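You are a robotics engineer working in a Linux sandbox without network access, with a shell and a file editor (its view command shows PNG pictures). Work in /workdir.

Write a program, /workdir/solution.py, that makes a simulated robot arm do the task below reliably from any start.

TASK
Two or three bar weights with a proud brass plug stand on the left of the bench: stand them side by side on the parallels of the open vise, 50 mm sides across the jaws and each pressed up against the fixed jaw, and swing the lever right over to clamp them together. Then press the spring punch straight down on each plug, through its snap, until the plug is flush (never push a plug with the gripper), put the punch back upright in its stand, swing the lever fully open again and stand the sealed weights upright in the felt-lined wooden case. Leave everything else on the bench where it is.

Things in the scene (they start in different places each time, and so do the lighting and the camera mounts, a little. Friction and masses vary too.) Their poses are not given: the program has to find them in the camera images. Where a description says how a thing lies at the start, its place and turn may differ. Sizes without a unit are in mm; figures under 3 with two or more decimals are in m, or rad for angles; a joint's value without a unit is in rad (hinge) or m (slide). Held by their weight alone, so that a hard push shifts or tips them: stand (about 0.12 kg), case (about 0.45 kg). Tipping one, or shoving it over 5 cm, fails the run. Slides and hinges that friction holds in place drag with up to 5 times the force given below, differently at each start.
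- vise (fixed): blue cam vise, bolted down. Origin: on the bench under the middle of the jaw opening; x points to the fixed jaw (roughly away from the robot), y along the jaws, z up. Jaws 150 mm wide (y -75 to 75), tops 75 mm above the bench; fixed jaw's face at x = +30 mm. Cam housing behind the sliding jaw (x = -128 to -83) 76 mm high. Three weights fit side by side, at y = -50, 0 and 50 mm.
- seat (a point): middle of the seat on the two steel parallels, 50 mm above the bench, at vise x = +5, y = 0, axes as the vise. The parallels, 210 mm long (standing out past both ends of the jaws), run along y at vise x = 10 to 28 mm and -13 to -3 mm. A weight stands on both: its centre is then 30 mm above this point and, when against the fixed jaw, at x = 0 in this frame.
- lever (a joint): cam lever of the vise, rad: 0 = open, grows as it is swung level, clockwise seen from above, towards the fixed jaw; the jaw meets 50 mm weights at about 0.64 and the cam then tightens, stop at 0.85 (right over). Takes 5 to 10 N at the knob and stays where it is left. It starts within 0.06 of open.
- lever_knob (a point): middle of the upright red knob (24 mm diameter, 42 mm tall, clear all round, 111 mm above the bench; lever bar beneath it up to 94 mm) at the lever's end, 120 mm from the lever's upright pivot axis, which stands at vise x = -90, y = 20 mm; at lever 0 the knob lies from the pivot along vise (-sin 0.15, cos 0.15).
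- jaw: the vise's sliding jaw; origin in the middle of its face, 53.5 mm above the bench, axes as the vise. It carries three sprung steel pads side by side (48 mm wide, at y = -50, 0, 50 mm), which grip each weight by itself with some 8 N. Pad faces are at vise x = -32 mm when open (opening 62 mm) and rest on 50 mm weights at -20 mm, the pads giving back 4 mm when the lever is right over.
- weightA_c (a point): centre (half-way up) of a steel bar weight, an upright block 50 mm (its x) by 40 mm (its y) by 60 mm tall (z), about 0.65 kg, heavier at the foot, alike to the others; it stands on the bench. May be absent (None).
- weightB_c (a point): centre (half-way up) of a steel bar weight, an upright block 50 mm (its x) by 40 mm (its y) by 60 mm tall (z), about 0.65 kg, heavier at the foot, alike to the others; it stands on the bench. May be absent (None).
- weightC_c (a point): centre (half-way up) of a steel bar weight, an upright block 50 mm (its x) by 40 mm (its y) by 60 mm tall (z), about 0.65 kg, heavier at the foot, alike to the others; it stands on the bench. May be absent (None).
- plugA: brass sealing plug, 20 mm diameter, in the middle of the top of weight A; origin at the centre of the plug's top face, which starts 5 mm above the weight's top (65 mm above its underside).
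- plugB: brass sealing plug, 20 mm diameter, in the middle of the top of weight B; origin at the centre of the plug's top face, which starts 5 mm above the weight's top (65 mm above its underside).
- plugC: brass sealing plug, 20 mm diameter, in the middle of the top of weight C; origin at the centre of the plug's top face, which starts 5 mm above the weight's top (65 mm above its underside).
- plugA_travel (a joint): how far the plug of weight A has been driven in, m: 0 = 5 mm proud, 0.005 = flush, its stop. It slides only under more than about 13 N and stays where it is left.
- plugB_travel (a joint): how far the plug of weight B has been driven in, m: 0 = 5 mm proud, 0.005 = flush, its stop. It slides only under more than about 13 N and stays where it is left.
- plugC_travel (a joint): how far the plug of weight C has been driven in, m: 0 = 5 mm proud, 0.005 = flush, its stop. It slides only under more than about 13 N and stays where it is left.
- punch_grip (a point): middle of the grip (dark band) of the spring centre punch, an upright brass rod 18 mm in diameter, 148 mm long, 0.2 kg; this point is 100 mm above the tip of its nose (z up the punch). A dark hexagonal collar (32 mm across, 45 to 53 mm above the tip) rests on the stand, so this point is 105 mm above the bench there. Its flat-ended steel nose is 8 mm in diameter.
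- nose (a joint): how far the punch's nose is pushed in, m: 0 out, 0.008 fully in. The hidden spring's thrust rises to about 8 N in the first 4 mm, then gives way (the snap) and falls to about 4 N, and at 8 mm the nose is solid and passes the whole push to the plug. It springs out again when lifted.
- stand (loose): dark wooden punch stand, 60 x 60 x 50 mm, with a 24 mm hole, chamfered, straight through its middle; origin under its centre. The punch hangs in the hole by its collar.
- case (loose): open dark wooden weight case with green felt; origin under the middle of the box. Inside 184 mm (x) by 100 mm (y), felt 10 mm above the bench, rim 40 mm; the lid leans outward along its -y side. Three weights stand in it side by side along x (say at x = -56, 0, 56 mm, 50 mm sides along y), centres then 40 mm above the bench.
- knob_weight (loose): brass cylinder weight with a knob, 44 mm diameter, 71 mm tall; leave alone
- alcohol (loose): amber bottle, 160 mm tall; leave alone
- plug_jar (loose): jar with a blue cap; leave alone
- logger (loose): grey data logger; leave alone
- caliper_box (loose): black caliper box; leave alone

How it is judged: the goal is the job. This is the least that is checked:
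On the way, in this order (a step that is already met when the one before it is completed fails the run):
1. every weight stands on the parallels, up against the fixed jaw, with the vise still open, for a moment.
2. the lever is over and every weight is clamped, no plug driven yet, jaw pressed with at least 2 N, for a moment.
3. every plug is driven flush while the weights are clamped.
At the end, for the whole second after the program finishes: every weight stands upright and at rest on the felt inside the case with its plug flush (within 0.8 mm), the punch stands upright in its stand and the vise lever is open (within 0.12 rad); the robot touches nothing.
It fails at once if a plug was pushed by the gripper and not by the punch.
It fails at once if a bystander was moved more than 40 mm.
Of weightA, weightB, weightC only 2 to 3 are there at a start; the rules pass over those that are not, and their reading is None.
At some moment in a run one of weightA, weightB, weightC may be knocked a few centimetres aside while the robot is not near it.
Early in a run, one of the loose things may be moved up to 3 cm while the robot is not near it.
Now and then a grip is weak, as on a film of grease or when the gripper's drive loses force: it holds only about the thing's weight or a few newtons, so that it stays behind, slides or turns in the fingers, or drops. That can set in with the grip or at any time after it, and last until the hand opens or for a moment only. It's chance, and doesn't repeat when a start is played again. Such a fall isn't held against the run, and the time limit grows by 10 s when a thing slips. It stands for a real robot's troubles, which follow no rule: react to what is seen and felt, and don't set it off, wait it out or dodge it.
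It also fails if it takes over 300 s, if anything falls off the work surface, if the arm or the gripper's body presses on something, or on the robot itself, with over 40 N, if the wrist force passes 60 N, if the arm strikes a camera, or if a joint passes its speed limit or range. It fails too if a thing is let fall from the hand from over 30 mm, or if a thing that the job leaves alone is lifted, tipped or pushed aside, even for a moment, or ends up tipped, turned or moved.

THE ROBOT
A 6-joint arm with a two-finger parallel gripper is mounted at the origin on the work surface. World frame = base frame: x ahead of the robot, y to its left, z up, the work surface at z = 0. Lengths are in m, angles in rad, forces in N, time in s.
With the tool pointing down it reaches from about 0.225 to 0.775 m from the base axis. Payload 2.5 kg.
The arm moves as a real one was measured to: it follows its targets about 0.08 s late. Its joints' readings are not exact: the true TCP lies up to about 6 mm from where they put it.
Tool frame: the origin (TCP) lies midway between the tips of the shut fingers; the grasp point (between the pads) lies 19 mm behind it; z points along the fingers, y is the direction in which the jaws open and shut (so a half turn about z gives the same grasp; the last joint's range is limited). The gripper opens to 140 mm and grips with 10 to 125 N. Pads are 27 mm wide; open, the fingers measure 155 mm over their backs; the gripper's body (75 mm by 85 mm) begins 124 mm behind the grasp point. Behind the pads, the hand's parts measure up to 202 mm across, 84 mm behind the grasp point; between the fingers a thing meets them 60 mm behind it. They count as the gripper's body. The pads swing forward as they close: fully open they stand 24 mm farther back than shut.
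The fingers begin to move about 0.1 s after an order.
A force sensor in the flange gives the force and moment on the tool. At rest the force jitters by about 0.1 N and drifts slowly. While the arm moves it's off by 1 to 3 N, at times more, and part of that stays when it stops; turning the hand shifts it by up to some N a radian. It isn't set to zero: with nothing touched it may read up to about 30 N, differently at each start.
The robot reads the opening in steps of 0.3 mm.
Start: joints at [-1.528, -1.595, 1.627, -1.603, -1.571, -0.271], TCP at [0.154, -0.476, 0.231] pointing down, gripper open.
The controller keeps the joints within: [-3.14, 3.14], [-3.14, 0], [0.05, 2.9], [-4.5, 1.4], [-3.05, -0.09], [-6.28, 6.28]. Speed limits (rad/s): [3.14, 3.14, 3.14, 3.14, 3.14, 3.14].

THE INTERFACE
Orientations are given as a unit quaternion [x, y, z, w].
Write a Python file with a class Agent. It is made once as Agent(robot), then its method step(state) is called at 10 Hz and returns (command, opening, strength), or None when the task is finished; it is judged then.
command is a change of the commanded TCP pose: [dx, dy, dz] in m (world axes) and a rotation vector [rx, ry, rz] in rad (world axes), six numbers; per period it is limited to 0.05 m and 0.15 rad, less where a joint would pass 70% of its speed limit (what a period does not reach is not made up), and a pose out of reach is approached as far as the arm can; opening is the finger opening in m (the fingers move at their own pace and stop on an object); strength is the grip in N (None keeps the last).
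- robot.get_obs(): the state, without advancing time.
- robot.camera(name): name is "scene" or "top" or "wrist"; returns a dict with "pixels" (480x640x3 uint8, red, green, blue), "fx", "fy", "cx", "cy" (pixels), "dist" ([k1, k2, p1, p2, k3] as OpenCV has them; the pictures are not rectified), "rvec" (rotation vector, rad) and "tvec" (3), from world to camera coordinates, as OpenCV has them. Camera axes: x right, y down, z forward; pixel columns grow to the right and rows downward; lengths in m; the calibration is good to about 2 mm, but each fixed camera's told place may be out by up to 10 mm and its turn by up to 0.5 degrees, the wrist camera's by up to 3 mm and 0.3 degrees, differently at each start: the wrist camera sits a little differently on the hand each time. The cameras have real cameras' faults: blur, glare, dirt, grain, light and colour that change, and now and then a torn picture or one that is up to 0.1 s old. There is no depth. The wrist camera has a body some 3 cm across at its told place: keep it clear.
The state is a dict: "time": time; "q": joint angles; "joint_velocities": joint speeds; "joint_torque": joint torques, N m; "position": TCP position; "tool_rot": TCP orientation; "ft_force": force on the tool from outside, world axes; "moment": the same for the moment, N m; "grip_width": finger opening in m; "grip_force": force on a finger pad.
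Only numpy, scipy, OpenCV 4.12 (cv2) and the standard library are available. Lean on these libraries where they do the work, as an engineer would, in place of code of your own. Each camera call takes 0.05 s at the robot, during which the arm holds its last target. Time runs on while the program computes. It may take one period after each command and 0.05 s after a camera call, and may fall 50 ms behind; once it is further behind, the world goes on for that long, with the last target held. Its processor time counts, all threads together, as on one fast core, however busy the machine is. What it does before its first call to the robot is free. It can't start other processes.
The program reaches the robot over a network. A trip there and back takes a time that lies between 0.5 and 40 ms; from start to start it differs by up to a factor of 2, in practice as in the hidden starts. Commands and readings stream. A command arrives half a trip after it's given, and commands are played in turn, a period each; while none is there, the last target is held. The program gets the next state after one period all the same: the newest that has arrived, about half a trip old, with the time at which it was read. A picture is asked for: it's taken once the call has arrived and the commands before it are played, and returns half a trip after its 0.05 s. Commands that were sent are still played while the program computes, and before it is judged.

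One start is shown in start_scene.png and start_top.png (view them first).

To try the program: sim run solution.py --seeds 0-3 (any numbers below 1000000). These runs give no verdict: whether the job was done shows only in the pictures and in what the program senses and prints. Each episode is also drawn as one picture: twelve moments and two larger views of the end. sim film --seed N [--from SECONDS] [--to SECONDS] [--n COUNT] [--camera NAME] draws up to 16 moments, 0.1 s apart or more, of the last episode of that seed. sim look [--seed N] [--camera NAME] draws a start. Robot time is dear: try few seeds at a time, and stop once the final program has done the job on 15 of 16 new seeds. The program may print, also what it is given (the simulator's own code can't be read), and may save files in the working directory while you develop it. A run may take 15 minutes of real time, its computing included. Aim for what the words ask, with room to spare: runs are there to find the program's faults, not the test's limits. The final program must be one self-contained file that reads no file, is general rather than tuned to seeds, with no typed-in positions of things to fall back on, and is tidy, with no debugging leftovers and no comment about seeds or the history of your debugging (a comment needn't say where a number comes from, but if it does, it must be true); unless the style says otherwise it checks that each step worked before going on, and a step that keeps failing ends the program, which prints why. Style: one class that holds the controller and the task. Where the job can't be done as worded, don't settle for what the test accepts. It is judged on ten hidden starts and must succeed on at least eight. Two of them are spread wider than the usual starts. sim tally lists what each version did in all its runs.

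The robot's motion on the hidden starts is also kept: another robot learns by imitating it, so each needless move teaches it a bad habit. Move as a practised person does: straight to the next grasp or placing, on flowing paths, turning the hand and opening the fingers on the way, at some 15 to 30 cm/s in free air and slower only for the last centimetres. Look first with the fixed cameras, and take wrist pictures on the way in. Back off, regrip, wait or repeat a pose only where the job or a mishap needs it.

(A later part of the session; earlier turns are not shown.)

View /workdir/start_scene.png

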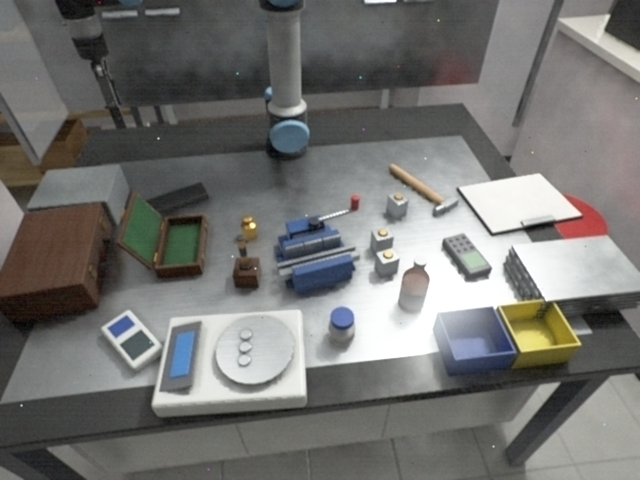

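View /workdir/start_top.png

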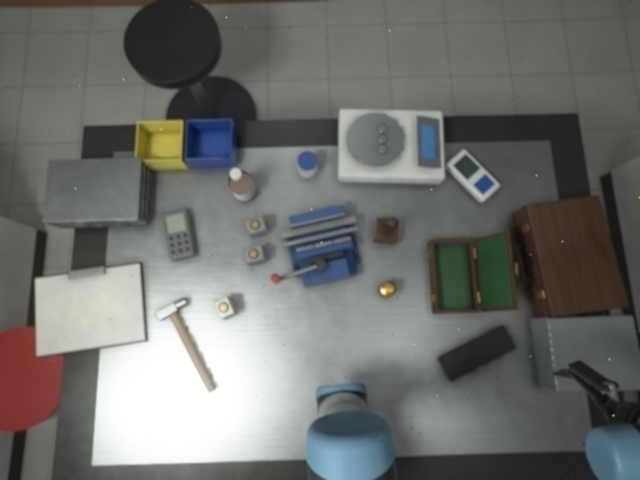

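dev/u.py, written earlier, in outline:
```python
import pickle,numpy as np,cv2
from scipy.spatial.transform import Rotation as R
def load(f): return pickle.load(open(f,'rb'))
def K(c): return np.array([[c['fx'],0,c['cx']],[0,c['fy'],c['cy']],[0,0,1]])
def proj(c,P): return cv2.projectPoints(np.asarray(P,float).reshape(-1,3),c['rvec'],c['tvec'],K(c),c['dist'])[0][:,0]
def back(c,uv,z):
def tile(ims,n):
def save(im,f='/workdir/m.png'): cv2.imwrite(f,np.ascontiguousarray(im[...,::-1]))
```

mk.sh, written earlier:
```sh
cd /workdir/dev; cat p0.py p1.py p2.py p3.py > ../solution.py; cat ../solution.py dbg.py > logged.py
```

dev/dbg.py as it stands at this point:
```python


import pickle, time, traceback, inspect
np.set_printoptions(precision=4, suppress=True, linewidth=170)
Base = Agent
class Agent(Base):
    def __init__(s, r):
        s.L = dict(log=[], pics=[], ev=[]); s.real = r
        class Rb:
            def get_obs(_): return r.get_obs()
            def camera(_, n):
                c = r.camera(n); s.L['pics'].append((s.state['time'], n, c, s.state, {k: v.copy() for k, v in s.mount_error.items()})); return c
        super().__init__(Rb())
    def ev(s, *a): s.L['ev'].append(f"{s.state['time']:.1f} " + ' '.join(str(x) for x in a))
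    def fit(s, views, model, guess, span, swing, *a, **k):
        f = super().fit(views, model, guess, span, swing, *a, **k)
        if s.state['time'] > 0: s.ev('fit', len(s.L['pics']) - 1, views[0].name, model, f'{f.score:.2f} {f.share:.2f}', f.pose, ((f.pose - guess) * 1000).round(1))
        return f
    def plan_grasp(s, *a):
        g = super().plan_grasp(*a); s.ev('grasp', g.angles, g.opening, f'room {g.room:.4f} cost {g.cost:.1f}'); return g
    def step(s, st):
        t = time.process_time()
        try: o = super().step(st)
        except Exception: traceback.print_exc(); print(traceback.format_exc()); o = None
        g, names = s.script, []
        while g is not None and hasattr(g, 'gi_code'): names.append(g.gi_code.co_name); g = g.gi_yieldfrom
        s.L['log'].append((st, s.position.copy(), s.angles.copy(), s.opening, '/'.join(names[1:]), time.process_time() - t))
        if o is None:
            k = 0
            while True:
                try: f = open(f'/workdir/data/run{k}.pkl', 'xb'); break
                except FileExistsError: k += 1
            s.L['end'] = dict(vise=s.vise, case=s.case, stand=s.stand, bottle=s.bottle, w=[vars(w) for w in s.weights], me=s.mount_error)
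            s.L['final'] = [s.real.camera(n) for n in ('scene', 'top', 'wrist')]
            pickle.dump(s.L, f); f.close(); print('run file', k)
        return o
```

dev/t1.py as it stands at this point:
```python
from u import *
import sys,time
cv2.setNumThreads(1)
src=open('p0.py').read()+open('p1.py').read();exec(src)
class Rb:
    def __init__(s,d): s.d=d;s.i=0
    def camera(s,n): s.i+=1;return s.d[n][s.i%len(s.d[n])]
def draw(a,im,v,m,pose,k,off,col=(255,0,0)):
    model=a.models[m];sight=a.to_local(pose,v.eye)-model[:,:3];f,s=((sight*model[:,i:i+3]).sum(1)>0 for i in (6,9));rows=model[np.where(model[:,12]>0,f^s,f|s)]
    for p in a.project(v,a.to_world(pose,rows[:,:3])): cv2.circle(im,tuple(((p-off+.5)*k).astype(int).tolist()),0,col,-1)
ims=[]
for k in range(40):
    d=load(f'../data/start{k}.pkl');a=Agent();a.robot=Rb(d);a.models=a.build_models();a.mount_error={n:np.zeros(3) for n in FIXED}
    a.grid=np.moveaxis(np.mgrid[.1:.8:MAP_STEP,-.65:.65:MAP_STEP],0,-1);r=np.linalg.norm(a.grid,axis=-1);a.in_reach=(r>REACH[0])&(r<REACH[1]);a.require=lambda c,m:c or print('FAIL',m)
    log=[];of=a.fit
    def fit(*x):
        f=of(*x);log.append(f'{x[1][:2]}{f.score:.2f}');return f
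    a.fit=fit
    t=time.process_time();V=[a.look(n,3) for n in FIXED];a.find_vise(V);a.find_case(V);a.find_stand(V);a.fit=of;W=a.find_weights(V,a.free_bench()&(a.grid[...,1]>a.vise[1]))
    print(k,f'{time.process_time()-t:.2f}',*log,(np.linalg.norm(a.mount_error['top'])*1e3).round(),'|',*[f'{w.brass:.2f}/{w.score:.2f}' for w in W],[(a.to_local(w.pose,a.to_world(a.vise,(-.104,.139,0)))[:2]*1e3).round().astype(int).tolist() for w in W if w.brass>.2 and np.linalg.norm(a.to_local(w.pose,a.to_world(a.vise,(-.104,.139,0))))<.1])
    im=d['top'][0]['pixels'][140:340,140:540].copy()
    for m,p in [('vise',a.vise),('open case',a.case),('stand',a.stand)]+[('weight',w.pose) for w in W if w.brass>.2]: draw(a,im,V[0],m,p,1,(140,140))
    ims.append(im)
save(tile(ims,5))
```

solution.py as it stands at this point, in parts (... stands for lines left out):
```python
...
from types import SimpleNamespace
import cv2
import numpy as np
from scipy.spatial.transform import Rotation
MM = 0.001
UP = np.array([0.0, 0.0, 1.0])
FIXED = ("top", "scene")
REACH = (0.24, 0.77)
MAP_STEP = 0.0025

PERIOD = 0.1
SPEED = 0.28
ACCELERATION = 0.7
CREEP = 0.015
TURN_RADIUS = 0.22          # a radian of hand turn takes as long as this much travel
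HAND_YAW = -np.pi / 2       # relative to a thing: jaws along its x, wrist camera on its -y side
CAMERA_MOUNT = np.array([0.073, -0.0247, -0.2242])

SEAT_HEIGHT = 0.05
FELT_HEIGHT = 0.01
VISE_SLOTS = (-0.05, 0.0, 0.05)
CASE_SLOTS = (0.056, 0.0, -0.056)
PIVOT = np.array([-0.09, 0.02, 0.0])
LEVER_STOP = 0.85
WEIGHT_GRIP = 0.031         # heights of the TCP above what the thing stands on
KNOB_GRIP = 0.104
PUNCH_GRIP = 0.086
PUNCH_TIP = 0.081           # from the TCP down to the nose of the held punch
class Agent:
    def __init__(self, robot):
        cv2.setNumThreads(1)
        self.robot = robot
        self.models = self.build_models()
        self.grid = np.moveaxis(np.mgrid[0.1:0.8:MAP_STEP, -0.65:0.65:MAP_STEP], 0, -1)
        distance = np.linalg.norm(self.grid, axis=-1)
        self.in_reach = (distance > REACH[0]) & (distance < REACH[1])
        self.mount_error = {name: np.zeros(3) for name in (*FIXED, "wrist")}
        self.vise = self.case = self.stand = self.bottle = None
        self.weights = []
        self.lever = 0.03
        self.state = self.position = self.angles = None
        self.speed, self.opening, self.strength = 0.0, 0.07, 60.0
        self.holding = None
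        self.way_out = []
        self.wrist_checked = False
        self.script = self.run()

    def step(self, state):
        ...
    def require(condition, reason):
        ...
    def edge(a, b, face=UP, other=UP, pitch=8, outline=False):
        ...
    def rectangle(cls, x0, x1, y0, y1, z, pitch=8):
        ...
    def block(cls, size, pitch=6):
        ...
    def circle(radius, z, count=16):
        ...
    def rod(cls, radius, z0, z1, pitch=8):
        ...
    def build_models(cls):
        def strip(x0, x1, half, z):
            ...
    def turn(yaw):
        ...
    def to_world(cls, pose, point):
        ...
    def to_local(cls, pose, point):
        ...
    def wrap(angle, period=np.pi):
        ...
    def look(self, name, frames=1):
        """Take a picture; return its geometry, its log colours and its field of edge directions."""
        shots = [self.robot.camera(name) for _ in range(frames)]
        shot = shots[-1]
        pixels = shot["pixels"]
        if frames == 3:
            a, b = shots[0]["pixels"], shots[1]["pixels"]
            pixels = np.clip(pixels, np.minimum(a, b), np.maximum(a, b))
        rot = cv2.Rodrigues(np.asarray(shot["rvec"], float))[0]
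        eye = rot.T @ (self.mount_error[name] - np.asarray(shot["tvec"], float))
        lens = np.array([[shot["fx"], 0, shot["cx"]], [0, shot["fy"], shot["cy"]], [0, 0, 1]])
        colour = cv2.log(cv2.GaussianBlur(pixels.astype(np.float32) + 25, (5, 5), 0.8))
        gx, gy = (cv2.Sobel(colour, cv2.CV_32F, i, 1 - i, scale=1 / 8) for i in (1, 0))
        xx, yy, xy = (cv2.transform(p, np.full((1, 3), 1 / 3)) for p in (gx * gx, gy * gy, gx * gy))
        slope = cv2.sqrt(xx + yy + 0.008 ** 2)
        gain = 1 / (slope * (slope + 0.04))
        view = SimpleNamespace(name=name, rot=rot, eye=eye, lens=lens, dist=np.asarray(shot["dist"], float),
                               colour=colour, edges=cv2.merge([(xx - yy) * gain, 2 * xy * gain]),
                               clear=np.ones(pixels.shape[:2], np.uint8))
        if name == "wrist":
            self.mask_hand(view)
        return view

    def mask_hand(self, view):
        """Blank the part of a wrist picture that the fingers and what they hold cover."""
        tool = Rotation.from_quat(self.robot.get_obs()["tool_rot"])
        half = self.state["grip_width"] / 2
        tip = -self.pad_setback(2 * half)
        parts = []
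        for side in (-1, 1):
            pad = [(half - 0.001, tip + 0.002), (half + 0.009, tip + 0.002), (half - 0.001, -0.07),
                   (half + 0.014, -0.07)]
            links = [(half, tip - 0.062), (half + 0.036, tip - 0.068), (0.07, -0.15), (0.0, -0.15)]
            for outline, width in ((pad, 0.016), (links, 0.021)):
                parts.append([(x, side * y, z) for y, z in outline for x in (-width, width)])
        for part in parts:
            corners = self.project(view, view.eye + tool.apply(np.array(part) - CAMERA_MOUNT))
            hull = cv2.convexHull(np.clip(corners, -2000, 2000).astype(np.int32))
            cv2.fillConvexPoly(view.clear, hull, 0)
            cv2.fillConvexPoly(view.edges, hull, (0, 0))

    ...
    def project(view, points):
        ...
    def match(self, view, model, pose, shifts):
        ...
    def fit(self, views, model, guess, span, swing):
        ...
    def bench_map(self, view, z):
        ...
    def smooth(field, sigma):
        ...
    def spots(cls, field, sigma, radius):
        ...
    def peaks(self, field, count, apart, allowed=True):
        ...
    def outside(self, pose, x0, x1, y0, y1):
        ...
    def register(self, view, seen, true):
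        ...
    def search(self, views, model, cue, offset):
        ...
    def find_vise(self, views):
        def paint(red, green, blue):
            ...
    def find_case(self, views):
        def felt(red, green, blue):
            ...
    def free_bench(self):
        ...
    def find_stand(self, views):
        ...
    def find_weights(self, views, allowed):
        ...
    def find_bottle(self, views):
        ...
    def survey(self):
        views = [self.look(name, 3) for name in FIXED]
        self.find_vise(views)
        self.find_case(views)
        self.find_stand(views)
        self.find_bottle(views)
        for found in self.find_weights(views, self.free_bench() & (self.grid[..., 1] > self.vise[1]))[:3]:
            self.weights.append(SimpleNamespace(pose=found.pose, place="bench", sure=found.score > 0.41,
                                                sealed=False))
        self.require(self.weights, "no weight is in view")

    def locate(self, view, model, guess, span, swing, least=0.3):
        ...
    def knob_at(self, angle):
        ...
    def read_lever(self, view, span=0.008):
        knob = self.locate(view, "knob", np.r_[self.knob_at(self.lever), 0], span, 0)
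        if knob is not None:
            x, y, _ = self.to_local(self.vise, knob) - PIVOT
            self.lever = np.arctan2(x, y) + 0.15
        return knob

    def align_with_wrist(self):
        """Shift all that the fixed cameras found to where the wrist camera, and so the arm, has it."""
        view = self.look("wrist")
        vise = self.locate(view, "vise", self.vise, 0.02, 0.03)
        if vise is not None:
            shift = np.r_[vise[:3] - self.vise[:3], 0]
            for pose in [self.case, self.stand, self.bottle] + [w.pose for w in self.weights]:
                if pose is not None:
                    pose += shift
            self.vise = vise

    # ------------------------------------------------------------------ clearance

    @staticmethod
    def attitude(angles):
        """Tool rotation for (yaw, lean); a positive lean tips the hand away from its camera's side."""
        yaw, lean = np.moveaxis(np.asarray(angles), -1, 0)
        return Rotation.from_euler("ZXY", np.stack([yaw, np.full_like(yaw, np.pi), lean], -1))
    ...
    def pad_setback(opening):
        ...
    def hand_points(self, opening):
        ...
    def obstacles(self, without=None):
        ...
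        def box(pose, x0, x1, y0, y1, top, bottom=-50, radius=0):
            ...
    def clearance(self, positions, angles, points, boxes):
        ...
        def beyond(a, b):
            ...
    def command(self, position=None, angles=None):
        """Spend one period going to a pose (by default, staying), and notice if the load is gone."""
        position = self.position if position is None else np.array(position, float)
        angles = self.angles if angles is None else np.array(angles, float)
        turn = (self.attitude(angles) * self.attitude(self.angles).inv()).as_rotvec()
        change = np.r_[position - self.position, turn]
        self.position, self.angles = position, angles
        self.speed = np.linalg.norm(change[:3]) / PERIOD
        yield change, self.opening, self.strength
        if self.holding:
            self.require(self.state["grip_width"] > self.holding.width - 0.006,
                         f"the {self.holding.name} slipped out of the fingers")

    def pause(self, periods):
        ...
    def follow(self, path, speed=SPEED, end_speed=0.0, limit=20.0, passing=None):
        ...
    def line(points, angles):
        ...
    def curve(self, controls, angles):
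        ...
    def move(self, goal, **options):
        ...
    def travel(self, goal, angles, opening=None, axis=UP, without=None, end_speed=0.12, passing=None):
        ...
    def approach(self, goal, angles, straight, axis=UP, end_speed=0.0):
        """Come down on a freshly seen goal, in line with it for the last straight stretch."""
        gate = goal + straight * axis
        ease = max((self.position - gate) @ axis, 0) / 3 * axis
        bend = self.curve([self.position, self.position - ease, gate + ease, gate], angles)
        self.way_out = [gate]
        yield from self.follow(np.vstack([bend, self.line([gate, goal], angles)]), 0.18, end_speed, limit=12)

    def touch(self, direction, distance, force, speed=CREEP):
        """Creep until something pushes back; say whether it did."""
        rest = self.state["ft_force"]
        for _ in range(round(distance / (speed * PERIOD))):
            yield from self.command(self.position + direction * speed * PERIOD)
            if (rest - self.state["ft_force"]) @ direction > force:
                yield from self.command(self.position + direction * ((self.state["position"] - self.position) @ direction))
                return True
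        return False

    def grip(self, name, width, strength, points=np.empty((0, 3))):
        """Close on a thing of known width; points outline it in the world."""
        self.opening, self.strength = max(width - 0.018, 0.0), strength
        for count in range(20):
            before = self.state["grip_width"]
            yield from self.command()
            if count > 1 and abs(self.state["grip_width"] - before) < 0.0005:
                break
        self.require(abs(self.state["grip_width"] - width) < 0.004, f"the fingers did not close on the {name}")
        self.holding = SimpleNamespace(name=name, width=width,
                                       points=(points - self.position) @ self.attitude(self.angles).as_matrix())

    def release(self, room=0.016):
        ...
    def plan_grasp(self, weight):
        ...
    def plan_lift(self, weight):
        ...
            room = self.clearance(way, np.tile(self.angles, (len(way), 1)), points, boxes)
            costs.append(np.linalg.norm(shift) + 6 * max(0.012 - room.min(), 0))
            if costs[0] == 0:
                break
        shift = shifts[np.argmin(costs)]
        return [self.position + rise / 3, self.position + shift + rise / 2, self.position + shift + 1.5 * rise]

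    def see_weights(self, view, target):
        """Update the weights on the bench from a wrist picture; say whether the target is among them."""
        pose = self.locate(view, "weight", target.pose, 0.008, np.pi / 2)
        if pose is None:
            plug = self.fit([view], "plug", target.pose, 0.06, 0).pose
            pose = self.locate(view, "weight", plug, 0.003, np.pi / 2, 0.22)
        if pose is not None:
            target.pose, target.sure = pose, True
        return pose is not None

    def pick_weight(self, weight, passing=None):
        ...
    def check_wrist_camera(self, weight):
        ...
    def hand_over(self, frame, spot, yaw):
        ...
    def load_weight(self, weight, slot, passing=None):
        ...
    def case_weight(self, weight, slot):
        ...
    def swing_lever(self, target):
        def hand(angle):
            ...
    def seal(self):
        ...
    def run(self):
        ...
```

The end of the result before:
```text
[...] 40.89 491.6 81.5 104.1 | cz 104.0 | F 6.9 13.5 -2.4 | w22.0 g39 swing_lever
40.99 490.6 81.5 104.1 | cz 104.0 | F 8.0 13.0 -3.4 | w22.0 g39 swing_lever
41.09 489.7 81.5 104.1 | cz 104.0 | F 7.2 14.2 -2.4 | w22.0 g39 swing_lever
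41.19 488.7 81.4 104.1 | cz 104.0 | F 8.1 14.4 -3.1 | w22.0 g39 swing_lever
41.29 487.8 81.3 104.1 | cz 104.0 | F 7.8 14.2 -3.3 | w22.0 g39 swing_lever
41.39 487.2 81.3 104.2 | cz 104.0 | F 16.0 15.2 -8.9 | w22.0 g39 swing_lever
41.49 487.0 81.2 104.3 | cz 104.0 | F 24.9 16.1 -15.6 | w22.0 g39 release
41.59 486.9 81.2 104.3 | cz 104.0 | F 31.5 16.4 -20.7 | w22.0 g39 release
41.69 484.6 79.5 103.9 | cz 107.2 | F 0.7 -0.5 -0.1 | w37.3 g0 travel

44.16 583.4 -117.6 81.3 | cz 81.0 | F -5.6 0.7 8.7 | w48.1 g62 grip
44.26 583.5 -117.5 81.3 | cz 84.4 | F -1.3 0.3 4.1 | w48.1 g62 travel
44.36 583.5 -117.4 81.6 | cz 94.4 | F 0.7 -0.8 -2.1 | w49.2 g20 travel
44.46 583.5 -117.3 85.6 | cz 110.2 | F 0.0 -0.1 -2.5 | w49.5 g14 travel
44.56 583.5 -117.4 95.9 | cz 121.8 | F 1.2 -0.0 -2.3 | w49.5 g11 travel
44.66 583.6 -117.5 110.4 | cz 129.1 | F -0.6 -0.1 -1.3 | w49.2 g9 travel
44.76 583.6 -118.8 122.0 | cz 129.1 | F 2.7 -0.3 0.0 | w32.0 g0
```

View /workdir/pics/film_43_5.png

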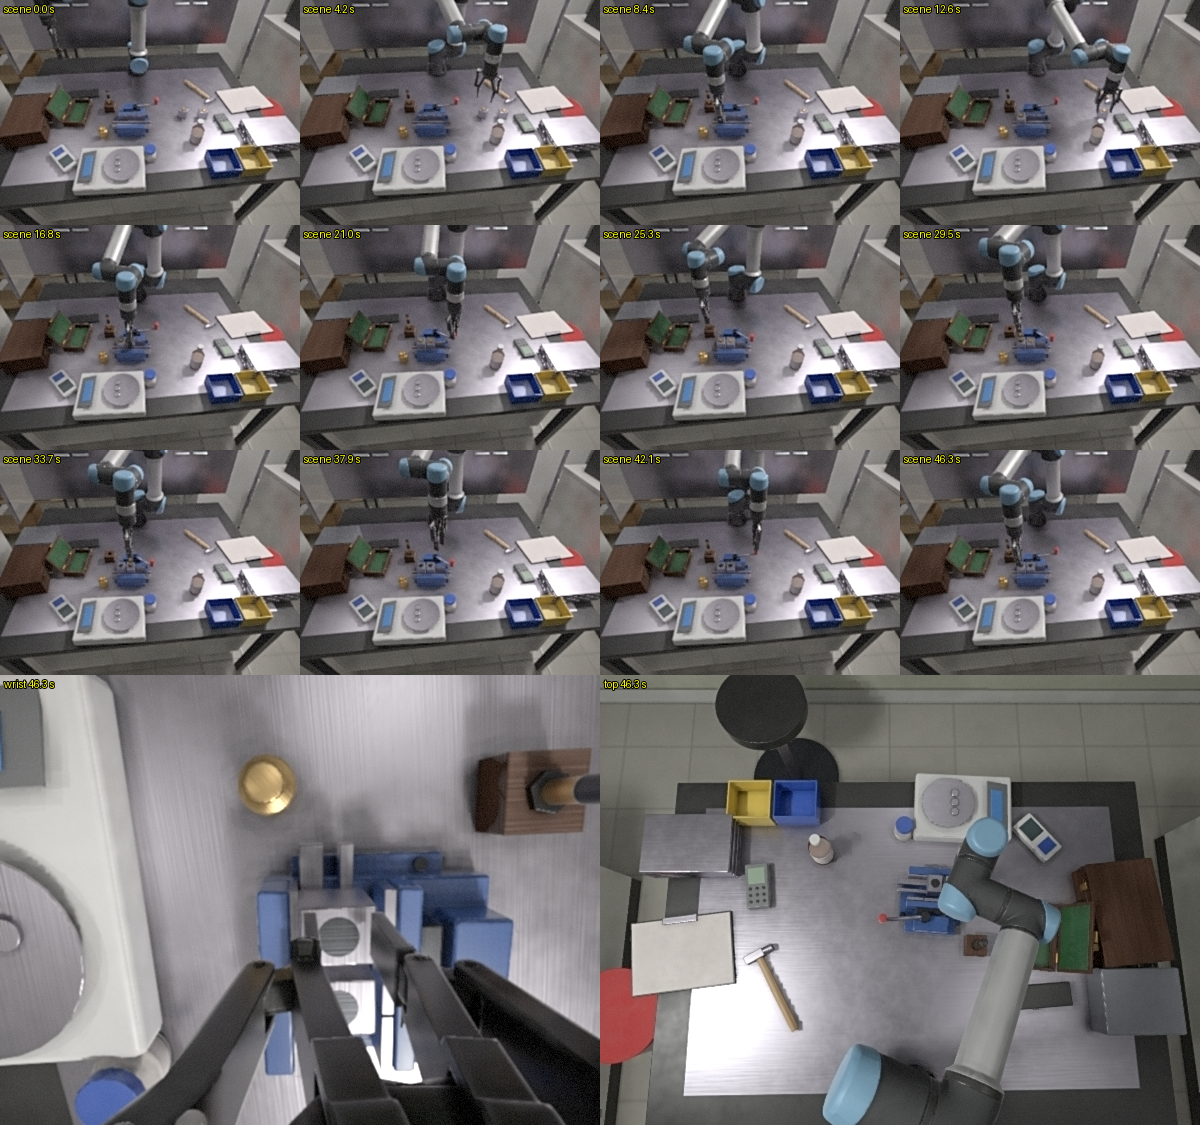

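```bash
cd /workdir/dev; python3 - <<'E'
def sub(s,a,b):
    assert a in s,a
    return s.replace(a,b)
s=open('p0.py').read()
s=sub(s,"(0.056, 0.0, -0.056)","(-0.056, 0.0, 0.056)")
s+="TRIES = 4\n"
open('p0.py','w').write(s)
s=open('p1.py').read()
s=sub(s,"        self.wrist_checked = False\n","        self.aligned = self.calibrated = False\n        self.first_views = self.parking = None\n")
s=sub(s,'''        tool = Rotation.from_quat(self.robot.get_obs()["tool_rot"])
''','')
s=sub(s,"view.eye + tool.apply(np.array(part) - CAMERA_MOUNT)","view.tcp + np.array(part) @ view.tool.T")
s=sub(s,"that the fingers and what they hold cover","that the fingers cover")
s=sub(s,'''            self.mask_hand(view)
''','''            view.tool = rot.T @ CAMERA_AXES
            view.tcp = -rot.T @ shot["tvec"] - view.tool @ CAMERA_MOUNT
            self.mask_hand(view)
''')
open('p1.py','w').write(s)
s=open('p0.py').read()
s=sub(s,"CAMERA_MOUNT = np.array([0.073, -0.0247, -0.2242])\n","CAMERA_MOUNT = np.array([0.073, -0.0247, -0.2242])      # the wrist camera as told, in the tool frame\nCAMERA_AXES = np.array([[0, 1, 0], [-0.9759, 0, -0.2182], [-0.2182, 0, 0.9759]])\n")
open('p0.py','w').write(s)
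s=open('p2.py').read()
s=sub(s,"        views = [self.look(name, 3) for name in FIXED]\n","        views = self.first_views = [self.look(name, 3) for name in FIXED]\n")
i=s.index("    def align_with_wrist");j=s.index("    # ------------------------------------------------------------------ clearance")
s=s[:i]+'''    def align(self, seen, true):
        """Shift the fixed cameras, and what only they have seen, to agree with the wrist camera."""
        shift = np.r_[true[:2] - seen[:2], 0, 0]
        for view in self.first_views:
            self.register(view, seen, true)
        for pose in [self.vise, self.case, self.stand, self.bottle] + [w.pose for w in self.weights]:
            if pose is not None:
                pose += shift

    def brassiness(self, view, points):
        red, green, blue = cv2.remap(view.colour, self.project(view, points)[None].astype(np.float32),
                                     None, cv2.INTER_LINEAR)[0].T
        return (red + green) / 2 - blue

'''+s[j:]
s=sub(s,'''        """Creep until something pushes back; say whether it did."""''','''        """Creep until something pushes back and stay lightly against it; say whether it did."""''')
s=sub(s,'''                yield from self.command(self.position + direction * ((self.state["position"] - self.position) @ direction))
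''','''                excess = (self.position - self.state["position"]) @ direction - preload
                yield from self.command(self.position - excess * direction)
''')
s=sub(s,"def touch(self, direction, distance, force, speed=CREEP)","def touch(self, direction, distance, force, preload=-0.0003)")
s=sub(s,"distance / (speed * PERIOD)","distance / (CREEP * PERIOD)")
s=sub(s,"direction * speed * PERIOD","direction * CREEP * PERIOD")
s=sub(s,'''abs(self.state["grip_width"] - width) < 0.004''','''abs(self.state["grip_width"] + 0.001 - width) < 0.0035''')
s=sub(s,"> self.holding.width - 0.006","> self.holding.width - 0.007")
open('p2.py','w').write(s)
s=open('p3.py').read()
s=s[:s.index("    def see_weights")]+'''    def see_weight(self, view, weight):
        """Update a weight's pose from a wrist picture, looking around if it is not where it was."""
        found = self.fit([view], "weight", weight.pose, 0.01, np.pi / 2)
        if found.score < 0.4:
            plug = self.fit([view], "plug", weight.pose, 0.06 if weight.place == "bench" else 0.03, 0)
            found = max(found, self.fit([view], "weight", plug.pose, 0.003, np.pi / 2), key=lambda f: f.score)
        taken = any(w is not weight and np.linalg.norm(w.pose[:3] - found.pose[:3]) < 0.02 for w in self.weights)
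        if found.score < 0.27 or taken:
            return False
        if not self.aligned and np.linalg.norm(found.pose[:2] - weight.pose[:2]) < 0.014:
            self.align(weight.pose.copy(), found.pose)
        weight.pose, weight.sure = found.pose, True
        return True

    def pick_weight(self, weight):
        if weight.place == "lost":
            yield from self.recover_weight(weight)
        grasp = self.plan_grasp(weight)
        for height in (0.1 if weight.place == "bench" else 0.07, 0.07):
            yield from self.travel(grasp.position + height * grasp.axis, grasp.angles, grasp.opening, grasp.axis)
            view = self.look("wrist")
            if not self.see_weight(view, weight):
                weight.place = "lost"
                raise RuntimeError("a weight is not where it was")
            self.read_lever(view)
            planned, grasp = grasp, self.plan_grasp(weight)
            if (np.abs(grasp.angles - planned.angles).max() < 0.3
                    and np.linalg.norm(grasp.position - planned.position) < max(0.02, grasp.room)):
                break
        self.opening = grasp.opening
        yield from self.approach(grasp.position, grasp.angles, 0.042, grasp.axis)
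        outline = np.mgrid[-0.025:0.025:4j, -0.02:0.02:3j, 0:0.06:3j].reshape(3, -1).T
        yield from self.grip("weight", 0.05, 30, self.to_world(weight.pose, outline))
        self.holding.foot = self.attitude(self.angles).inv().apply(weight.pose[:3] - self.position) * (1, 0, 1)
        self.note_grip(weight)
        self.way_out = self.plan_lift(weight)
        weight.origin, weight.place = weight.place, "hand"

    def note_grip(self, weight):
        """Note where the gripped weight shows. It lies midway between the fingers, which also
        gives the wrist camera's sideways error."""
        view = self.look("wrist")
        plug = self.locate(view, "plug", weight.pose, 0.007, 0, 0.45)
        self.holding.seen = None if plug is None else (plug[:3] - view.tcp) @ view.tool
        if plug is not None and not self.calibrated:
            self.mount_error["wrist"] -= CAMERA_AXES[:, 1] * self.holding.seen[1]
            self.holding.seen[1], self.calibrated = 0, True

    def weight_slide(self, view):
        """How far the held weight has slid down since it was gripped."""
        if self.holding.seen is None:
            return 0.0
        foot = view.tcp + view.tool @ self.holding.seen
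        slides = np.arange(0, 0.03, 0.003)
        scores = [self.fit([view], "plug", np.r_[foot - slide * UP, 0], 0.0005 + slide / 6, 0).score
                  for slide in slides]
        if scores[0] > max(0.9 * max(scores), 0.4):
            return 0.0
        return slides[np.argmax(scores)] if max(scores) > 0.4 else slides[-1]

    def hand_over(self, frame, spot, yaw):
        """TCP position and angles that put the held weight's foot on a spot of a frame."""
        angles = np.array([frame[3] + yaw, self.angles[1]])
        return self.to_world(frame, spot) - self.attitude(angles).apply(self.holding.foot), angles

    def let_go(self, rise):
        self.way_out = [self.position - rise * self.attitude(self.angles).apply(UP)]
        yield from self.release()

    def load_weight(self, weight):
        if not self.holding:
            yield from self.pick_weight(weight)
        spot = (0.0, weight.slot, SEAT_HEIGHT)
        goal, angles = self.hand_over(self.vise, spot, HAND_YAW)
        yield from self.travel(goal + 0.065 * UP, angles, end_speed=0.1)
        view = self.look("wrist")
        vise = self.locate(view, "vise", self.vise, 0.006 if self.aligned else 0.016, 0.04, 0.22)
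        self.require(vise is not None, "the vise is not in the wrist picture")
        if not self.aligned:
            self.align(self.vise.copy(), vise)
        self.vise, self.aligned = vise, True
        slide = self.weight_slide(view)
        goal, angles = self.hand_over(self.vise, spot, HAND_YAW)
        yield from self.approach(goal + (0.004 + 1.2 * slide) * UP, angles, 0.028, end_speed=CREEP)
        forward = self.turn(self.vise[3])[:, 0]
        self.require((yield from self.touch(forward, 0.016, 3, 0.0001)), "the weight did not meet the fixed jaw")
        self.require((yield from self.touch(-UP, 0.014 + 1.2 * slide, 5)), "the weight did not meet the parallels")
        foot = self.position + self.attitude(angles).apply(self.holding.foot)
        weight.pose, weight.place = np.r_[foot[:2], SEAT_HEIGHT, self.vise[3]], "vise"
        yield from self.let_go(0.04)

    def check_seating(self, view):
        for weight in self.weights:
            if not self.see_weight(view, weight):
                weight.place = "lost"
                continue
            x, y, _ = self.to_local(self.vise, weight.pose)
            if x < 0.0 or abs(y - weight.slot) > 0.012 or abs(self.wrap(weight.pose[3] - self.vise[3])) > 0.1:
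                weight.place = "bench"
        self.require(all(w.place == "vise" for w in self.weights), "a weight is not on its seat")

    def case_weight(self, weight):
        if not self.holding:
            yield from self.pick_weight(weight)
        goal, angles = self.hand_over(self.case, self.case_spot(), -np.pi)
        yield from self.travel(goal + 0.095 * UP, angles)
        view = self.look("wrist")
        case = self.locate(view, "open case", self.case, 0.04, 0.2, 0.22)
        self.require(case is not None, "the case is not in the wrist picture")
        self.case = case
        for other in self.weights:
            if other.place == "case":
                self.see_weight(view, other)
        slide, spot = self.weight_slide(view), self.case_spot()
        goal, angles = self.hand_over(self.case, spot, -np.pi)
        yield from self.approach(goal + (0.004 + 1.2 * slide) * UP, angles, 0.05, end_speed=CREEP)
        self.require((yield from self.touch(-UP, 0.016 + 1.2 * slide, 4)), "the weight did not meet the felt")
        weight.pose, weight.place = np.r_[self.to_world(self.case, spot), self.case[3] + np.pi / 2], "case"
        yield from self.let_go(0.045)

    def case_spot(self):
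        """The first free place in the case or, if the weights there have shifted, the roomiest one."""
        taken = [self.to_local(self.case, w.pose)[0] for w in self.weights if w.place == "case"]
        places = np.r_[CASE_SLOTS, np.linspace(-0.066, 0.066, 45)]
        return max(places, key=lambda x: min([abs(x - t) for t in taken] + [0.049])), 0.005, FELT_HEIGHT

    # ------------------------------------------------------------------ lever

    def swing_lever(self, target, check):
        """Swing the lever to its stop at target, if the picture taken on the way in passes a check."""
        def hand_angles():
            return np.array([self.vise[3] + HAND_YAW + 0.15 - self.lever, 0])

        yield from self.travel(self.knob_at(self.lever) + (KNOB_GRIP + 0.07) * UP, hand_angles(), 0.046)
        view = self.look("wrist")
        knob = self.read_lever(view, 0.012)
        if knob is None:
            knob = self.read_lever(view, 0.07)
        self.require(knob is not None, "the lever's knob is not in the wrist picture")
        check(view)
        yield from self.approach(knob[:3] + KNOB_GRIP * UP, hand_angles(), 0.036)
        yield from self.grip("knob", 0.024, 40)
        offset = self.position - self.knob_at(self.lever)
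        sense = 1 if target > 0 else -1
        rest, pushes, stride, stopped = view.force, [], 0.0, False
        while not stopped and sense * (target - self.lever) > -0.07:
            to_go = sense * (target - self.lever)
            stride = np.clip(np.sqrt(0.04 * max(to_go - 0.03, 0)) - 0.01, 0.008, min(stride + 0.03, 0.11))
            self.lever += sense * stride
            outward, onward = self.turn(self.vise[3] + 0.15 - self.lever).T[[1, 0]]
            force = self.state["ft_force"] - rest
            offset += 2e-5 * (force @ outward * outward + force[2] * UP)
            yield from self.command(self.knob_at(self.lever) + offset, hand_angles())
            pushes.append(sense * (rest - self.state["ft_force"]) @ onward)
            stopped = to_go < 0.015 and pushes[-1] > min(pushes[-3:]) + 5
            if pushes[-1] > 45:
                break
        held = self.state["grip_width"] < 0.028
        self.lever = np.clip(self.lever, 0, LEVER_STOP)
        yield from self.let_go(0.038)
        self.require(stopped and held, "the lever did not reach its stop")

    # ------------------------------------------------------------------ punch

    def see_stand(self, view, span):
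        stand = self.locate(view, "stand", self.stand, span, 0.4, 0.2)
        self.require(stand is not None, "the punch stand is not in the wrist picture")
        self.stand = stand

    def take_punch(self):
        angles = np.array([self.vise[3] + HAND_YAW, 0])
        yield from self.travel(self.stand[:3] + 0.195 * UP, angles, 0.05)
        self.see_stand(self.look("wrist"), 0.04)
        yield from self.approach(self.stand[:3] + PUNCH_GRIP * UP, angles, 0.075)
        yield from self.grip_punch()
        self.way_out = [self.position + 0.06 * UP]

    def grip_punch(self):
        yield from self.grip("punch", 0.018, 80, self.position - np.outer((0.03, 0.055, PUNCH_TIP), UP))
        self.holding.bands = self.punch_bands(self.look("wrist"))

    def punch_bands(self, view):
        """The brass and dark bands down the held punch, a sample to the millimetre."""
        line = np.linspace((0.008, -0.002, -0.07), (0.008, -0.002, 0.08), 151)
        return self.brassiness(view, view.tcp + line @ view.tool.T)

    def punch_slide(self, view):
        """How far the held punch has slid down since it was gripped."""
        fits = cv2.matchTemplate(self.punch_bands(view), self.holding.bands[15:90], cv2.TM_CCOEFF_NORMED).ravel()
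        return (fits.argmax() - 15) * MM if fits.max() > max(fits[15] + 0.15, 0.6) else 0.0

    def press(self, lowest):
        """Push the punch down through its snap until the plug has slid and stops; say whether it did."""
        rest, pushes, solid = self.state["ft_force"][2], [0.0, 0.0], None
        quick = self.position[2] - 0.009
        while self.state["position"][2] > lowest:
            stride = 0.003 if self.position[2] > quick else 0.001 if pushes[-1] < 30 else 0.0004
            yield from self.command(self.position - stride * UP)
            pushes.append(self.state["ft_force"][2] - rest)
            height = self.state["position"][2]
            if solid is None and pushes[-1] > 11.5:
                solid = height
            slid = 0 if solid is None else solid - height
            if pushes[-1] > 48 or (slid > 0.003 and pushes[-1] > max(pushes[-3] + 5, 22)):
                return True
            if pushes[-1] > 26 and height < lowest + 0.009 and pushes[-1] > pushes[-3] + 10:
                return True
        return False

    def seal_plug(self, weight, first):
        contact = weight.pose[:3] + (0.065 + PUNCH_TIP + self.slide) * UP
        yield from self.travel(contact + (0.03 if first else 0.012) * UP, self.angles, without="punch",
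                               end_speed=0.08 if first else 0.05)
        self.slide = self.punch_slide(self.look("wrist"))
        contact = weight.pose[:3] + (0.065 + PUNCH_TIP + self.slide) * UP
        yield from self.move(contact + 0.005 * UP, end_speed=0.03)
        weight.sealed = yield from self.press(contact[2] - 0.021)
        self.speed = 0.0
        if not weight.sealed:
            # The punch slid in the fingers. It stands on its flat nose while they take a new grip.
            yield from self.release(0.008)
            yield from self.move(weight.pose[:3] + (0.063 + PUNCH_TIP) * UP)
            yield from self.grip_punch()
            self.slide = 0.0
        self.way_out = []
        yield from self.move(weight.pose[:3] + (0.069 + PUNCH_TIP + self.slide) * UP, limit=70, end_speed=0.1)
        self.require(weight.sealed, "the punch slid in the fingers")

    def return_punch(self):
        home = self.stand[:3] + PUNCH_GRIP * UP
        yield from self.travel(home + (0.075 + self.slide) * UP, self.angles, without="punch")
        self.slide = self.punch_slide(self.look("wrist"))
        yield from self.approach(home + (0.003 + 1.2 * max(self.slide, 0)) * UP, self.angles, 0.055, end_speed=CREEP)
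        self.require((yield from self.touch(-UP, 0.03, 3)), "the punch did not come to rest in its stand")
        yield from self.let_go(0.078)

    # ------------------------------------------------------------------ mishaps

    def recover_weight(self, weight):
        yield from self.travel(self.parking[:3], self.parking[3:], 0.07, end_speed=0)
        views = [self.look(name, 3) for name in FIXED]
        raise ValueError

    def regroup(self):
        """After a failed step: take stock of what is still held, and brake."""
        if self.holding and self.state["grip_width"] < self.holding.width - 0.007:
            self.opening, self.holding = self.holding.width + 0.016, None
            for weight in self.weights:
                if weight.place == "hand":
                    left_behind = np.linalg.norm(self.state["position"][:2] - weight.pose[:2]) < 0.02
                    weight.place = weight.origin if left_behind else "lost"
        elif not self.holding and self.opening < self.state["grip_width"] - 0.003:
            yield from self.release()
        yield from self.pause(2)

    def attempt(self, step):
        for _ in range(TRIES):
            try:
                return (yield from step())
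            except RuntimeError as reason:
                print(f"{self.state['time']:.1f} s: {reason}")
            yield from self.regroup()
        raise RuntimeError(f"'{step.__name__}' failed {TRIES} times, for the reasons above")

    # ------------------------------------------------------------------ the job

    def clamp_weights(self):
        for slot in VISE_SLOTS:
            self.weights = [w for w in self.weights if w.sure or w.place != "lost"]
            waiting = [w for w in self.weights if w.place != "vise"]
            if waiting and not any(w.place == "vise" and w.slot == slot for w in self.weights):
                weight = min(waiting, key=lambda w: -np.inf if w.place != "bench" else self.plan_grasp(w).cost)
                weight.slot = slot
                yield from self.load_weight(weight)
        self.weights.sort(key=lambda w: w.slot)
        yield from self.swing_lever(LEVER_STOP, self.check_seating)

    def check_plugs(self, view):
        """A flush plug shows dark in its ring; one that still stands proud shows brass."""
        ring = self.circle(1, 0)[:, :3]
        for weight in self.weights:
            plug, steel = (np.median(self.brassiness(view, weight.pose[:3] + 0.061 * UP + radius * ring))
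                           for radius in (5, 17))
            weight.sealed = plug - steel < 0.2
        self.require(all(w.sealed for w in self.weights), "a plug still stands proud")

    def seal_weights(self):
        for i, weight in enumerate([w for w in self.weights if not w.sealed]):
            if not self.holding:
                self.slide = 0.0
                yield from self.take_punch()
            yield from self.seal_plug(weight, i == 0)
        if self.holding:
            yield from self.return_punch()
        yield from self.swing_lever(0.0, self.check_plugs)

    def pack_weights(self):
        for weight in self.weights:
            if weight.place != "case":
                yield from self.case_weight(weight)
        yield from self.move(self.position + 0.08 * UP)
        self.way_out = []
        view = self.look("wrist")
        for weight in self.weights:
            if not self.see_weight(view, weight):
                weight.place = "lost"
        self.require(all(w.place == "case" for w in self.weights), "a weight does not stand in the case")

    def run(self):
        heading = Rotation.from_quat(self.state["tool_rot"]).apply((1, 0, 0))
        self.position = np.array(self.state["position"], float)
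        self.angles = np.array([np.arctan2(heading[1], heading[0]), 0.0])
        self.parking = np.r_[self.position, self.angles]
        self.survey()
        for step in (self.clamp_weights, self.seal_weights, self.pack_weights):
            yield from self.attempt(step)
        print(f"Done: {len(self.weights)} weights sealed and in the case.")
'''
open('p3.py','w').write(s)
s=open('p1.py').read()
s=sub(s,"            self.mask_hand(view)\n","            view.force = self.state[\"ft_force\"]\n            self.mask_hand(view)\n")
s=sub(s,"        self.holding = None\n","        self.holding, self.slide = None, 0.0\n")
open('p1.py','w').write(s)
s=open('dbg.py').read()
s=sub(s,"    def step(s, st):",'''    def weight_slide(s, v):
        n = len(s.L['ev']); r = super().weight_slide(v); sc = [e.split()[5] for e in s.L['ev'][n:]]; del s.L['ev'][n:]; s.ev('wslide', r, *sc); return r
    def punch_slide(s, v):
        r = super().punch_slide(v); f = cv2.matchTemplate(s.punch_bands(v), s.holding.bands[15:90], cv2.TM_CCOEFF_NORMED).ravel(); s.ev('pslide', len(s.L['pics']) - 1, r, f[15], f.max(), f.argmax() - 15); return r
    def brassiness(s, v, p):
        r = super().brassiness(v, p)
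        if len(p) == 16: s.ev('brass', np.median(r).round(2))
        return r
    def step(s, st):''')
s=s.replace("traceback.print_exc(); ","")
open('dbg.py','w').write(s)
E
cat > t2.py <<'E'
from u import *
import time
exec(open('../solution.py').read())
exec(open('t1.py').read().split("exec(src)")[1].split("ims=[]")[0])
ims=[]
for k in range(40):
    d=load(f'../data/start{k}.pkl');a=Agent(Rb(d));log=[];of=a.fit
    def fit(*x):
        f=of(*x)
        if x[1]=='bottle': log.append(round(float(f.score),2))
        return f
    a.fit=fit;t=time.process_time();a.survey();a.angles=np.array([-1.57,0])
    print(k,round(time.process_time()-t,2),sorted(set(log))[-3:],np.argmax(log),[(float(g.angles[1]),round(float(g.room)*1e3)) for g in map(a.plan_grasp,a.weights)])
    im=d['scene'][0]['pixels'][200:360,320:480].copy()
    if a.bottle is not None: draw(a,im,a.first_views[1],'bottle',a.bottle,1,(320,200))
    ims.append(im)
save(tile(ims,10))
E
sh mk.sh; OPENBLAS_NUM_THREADS=1 python3 t2.py; cd ..;  time sim run dev/logged.py --seeds 10-13
```

View /workdir/m.png

```text
0 0.49 [0.19, 0.2, 0.51] 11 [(0.0, 32), (0.0, 43), (0.0, 77)]
1 0.36 [0.18, 0.19, 0.53] 2 [(0.0, 81), (0.25, 12)]
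2 0.55 [0.22, 0.23, 0.52] 2 [(0.0, 52), (0.0, 43), (0.0, 21)]
3 0.53 [0.17, 0.18, 0.59] 4 [(0.0, 11), (0.0, 47), (0.0, 13)]
4 0.37 [0.21, 0.27, 0.39] 2 [(0.0, 60), (0.0, 49), (0.0, 31)]
5 0.37 [0.2, 0.24, 0.6] 3 [(0.0, 37), (0.0, 43)]
6 0.37 [0.19, 0.22, 0.5] 6 [(0.0, 55), (0.0, 70), (0.0, 67)]
7 0.37 [0.16, 0.21, 0.56] 4 [(0.0, 20), (0.0, 26)]
8 0.38 [0.22, 0.23, 0.43] 3 [(0.25, 12), (0.0, 78)]
9 0.38 [0.17, 0.26, 0.45] 2 [(0.45, 10), (0.0, 71)]
10 0.54 [0.19, 0.31, 0.44] 4 [(0.0, 34), (0.0, 12)]
11 0.71 [0.19, 0.21, 0.44] 0 [(0.0, 13), (0.0, 28), (0.0, 10)]
12 0.59 [0.22, 0.28, 0.49] 3 [(0.45, 12), (0.0, 97), (0.0, 33)]
13 0.62 [0.16, 0.2, 0.44] 3 [(0.0, 114), (0.0, 11)]
14 0.5 [0.2, 0.28, 0.52] 7 [(0.45, 10), (0.0, 24), (0.0, 17)]
15 0.4 [0.21, 0.29, 0.43] 3 [(0.0, 45), (0.0, 42), (0.0, 12)]
16 0.39 [0.22, 0.24, 0.56] 3 [(0.0, 26), (0.0, 15), (0.62, 13)]
17 0.55 [0.19, 0.22, 0.26] 1 [(0.0, 26), (0.0, 84)]
18 0.47 [0.16, 0.17, 0.2] 4 [(0.0, 50), (0.0, 95), (0.0, 36)]
19 0.39 [0.24, 0.25, 0.48] 1 [(0.0, 37), (0.0, 53), (0.0, 51)]
20 0.45 [0.19, 0.23, 0.49] 2 [(0.0, 41), (0.0, 51), (0.0, 29)]
21 0.41 [0.22, 0.24, 0.48] 3 [(0.0, 16), (0.0, 30), (0.0, 88)]
22 0.5 [0.22, 0.24, 0.56] 5 [(0.0, 8), (0.0, 32), (0.0, 50)]
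23 0.59 [0.17, 0.25, 0.36] 2 [(0.0, 59), (0.0, 25), (0.0, 62)]
24 0.56 [0.21, 0.26, 0.5] 3 [(0.0, 36), (0.0, 103)]
25 0.51 [0.2, 0.33, 0.55] 3 [(0.0, 24), (0.0, 43)]
26 0.61 [0.29, 0.31, 0.5] 2 [(0.0, 98), (0.0, 23)]
27 0.55 [0.19, 0.2, 0.48] 2 [(0.0, 22), (0.0, 13)]
28 0.58 [0.21, 0.25, 0.44] 4 [(0.0, 41), (0.62, 12), (0.0, 26)]
29 0.58 [0.2, 0.21, 0.44] 3 [(0.0, 139), (0.0, 69)]
30 0.59 [0.26, 0.27, 0.45] 3 [(0.0, 29), (0.0, 57), (0.62, 12)]
31 0.51 [0.2, 0.24, 0.43] 2 [(0.0, 45), (0.0, 66), (0.0, 48)]
32 0.57 [0.23, 0.29, 0.5] 3 [(0.0, 26), (0.0, 25), (0.25, 15)]
33 0.6 [0.17, 0.19, 0.25] 1 [(0.0, 65), (0.0, 15), (0.0, 45)]
34 0.55 [0.17, 0.18, 0.48] 3 [(0.0, 35), (0.0, 45), (0.0, 16)]
35 0.56 [0.2, 0.37, 0.42] 1 [(0.0, 24), (0.62, 10), (0.0, 41)]
36 0.59 [0.16, 0.17, 0.21] 1 [(0.0, 19), (0.0, 46), (0.78, 11)]
37 0.57 [0.19, 0.21, 0.55] 3 [(0.0, 20), (0.0, 113), (0.0, 41)]
38 0.57 [0.17, 0.24, 0.49] 2 [(0.0, 47), (0.0, 14), (0.0, 11)]
39 0.6 [0.19, 0.2, 0.48] 0 [(0.0, 53), (0.0, 10), (0.0, 24)]
seed 10: ran (22.09 s, 0.28 s of it while the program computed)
  peaks (forces smoothed over 0.04 s; joint_speed as a share of its limit): {'wrist_N': 30.41, 'joint_speed': 0.31}
  printed:
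    16.6 s: a weight is not on its seat
    Traceback (most recent call last):
      File "/workdir/dev/logged.py", line 993, in step
        try: o = super().step(st)
                 ~~~~~~~~~~~~^^^^
      File "/workdir/dev/logged.py", line 65, in step
        return next(self.script, None)
      File "/workdir/dev/logged.py", line 961, in run
        yield from self.attempt(step)
      File "/workdir/dev/logged.py", line 904, in attempt
        return (yield from step())
                ^^^^^^^^^^^^^^^^^
      File "/workdir/dev/logged.py", line 919, in clamp_weights
        yield from self.load_weight(weight)
      File "/workdir/dev/logged.py", line 717, in load_weight
        yield from self.pick_weight(weight)
      File "/workdir/dev/logged.py", line 662, in pick_weight
        yield from self.recover_weight(weight)
      File "/workdir/dev/logged.py", line 887, in recover_weight
        raise ValueError
    ValueError
    
    run file 2
seed 11: ran (9.64 s, 0.44 s of it while the program computed)
  peaks (forces smoothed over 0.04 s; joint_speed as a share of its limit): {'wrist_N': 9.1, 'joint_speed': 0.29}
  printed:
    7.1 s: the vise is not in the wrist picture
    7.3 s: the vise is not in the wrist picture
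    7.6 s: the vise is not in the wrist picture
    7.9 s: the vise is not in the wrist picture
    Stopped: 'clamp_weights' failed 4 times, for the reasons above
    run file 1
seed 12: ran (30.32 s, 0.36 s of it while the program computed)
  peaks (forces smoothed over 0.04 s; joint_speed as a share of its limit): {'wrist_N': 15.11, 'joint_speed': 0.37}
  printed:
    24.9 s: a weight is not on its seat
    Traceback (most recent call last):
      File "/workdir/dev/logged.py", line 993, in step
        try: o = super().step(st)
                 ~~~~~~~~~~~~^^^^
      File "/workdir/dev/logged.py", line 65, in step
        return next(self.script, None)
      File "/workdir/dev/logged.py", line 961, in run
        yield from self.attempt(step)
      File "/workdir/dev/logged.py", line 904, in attempt
        return (yield from step())
                ^^^^^^^^^^^^^^^^^
      File "/workdir/dev/logged.py", line 919, in clamp_weights
        yield from self.load_weight(weight)
      File "/workdir/dev/logged.py", line 717, in load_weight
        yield from self.pick_weight(weight)
      File "/workdir/dev/logged.py", line 662, in pick_weight
        yield from self.recover_weight(weight)
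      File "/workdir/dev/logged.py", line 887, in recover_weight
        raise ValueError
    ValueError
    
    run file 4
seed 13: ran (29.55 s, 0.3 s of it while the program computed)
  peaks (forces smoothed over 0.04 s; joint_speed as a share of its limit): {'wrist_N': 20.0, 'joint_speed': 0.39}
  printed:
    23.9 s: a weight is not on its seat
    Traceback (most recent call last):
      File "/workdir/dev/logged.py", line 993, in step
        try: o = super().step(st)
                 ~~~~~~~~~~~~^^^^
      File "/workdir/dev/logged.py", line 65, in step
        return next(self.script, None)
      File "/workdir/dev/logged.py", line 961, in run
        yield from self.attempt(step)
      File "/workdir/dev/logged.py", line 904, in attempt
        return (yield from step())
                ^^^^^^^^^^^^^^^^^
      File "/workdir/dev/logged.py", line 919, in clamp_weights
        yield from self.load_weight(weight)
      File "/workdir/dev/logged.py", line 717, in load_weight
        yield from self.pick_weight(weight)
      File "/workdir/dev/logged.py", line 662, in pick_weight
        yield from self.recover_weight(weight)
      File "/workdir/dev/logged.py", line 887, in recover_weight
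        raise ValueError
    ValueError
    
    run file 3
seed 10 drawn, picture: /workdir/pics/film_47_10.png
seed 11 drawn, picture: /workdir/pics/film_47_11.png
seed 12 drawn, picture: /workdir/pics/film_47_12.png
seed 13 drawn, picture: /workdir/pics/film_47_13.png
4 run

real	0m54.818s
user	0m0.046s
sys	0m0.005s
```

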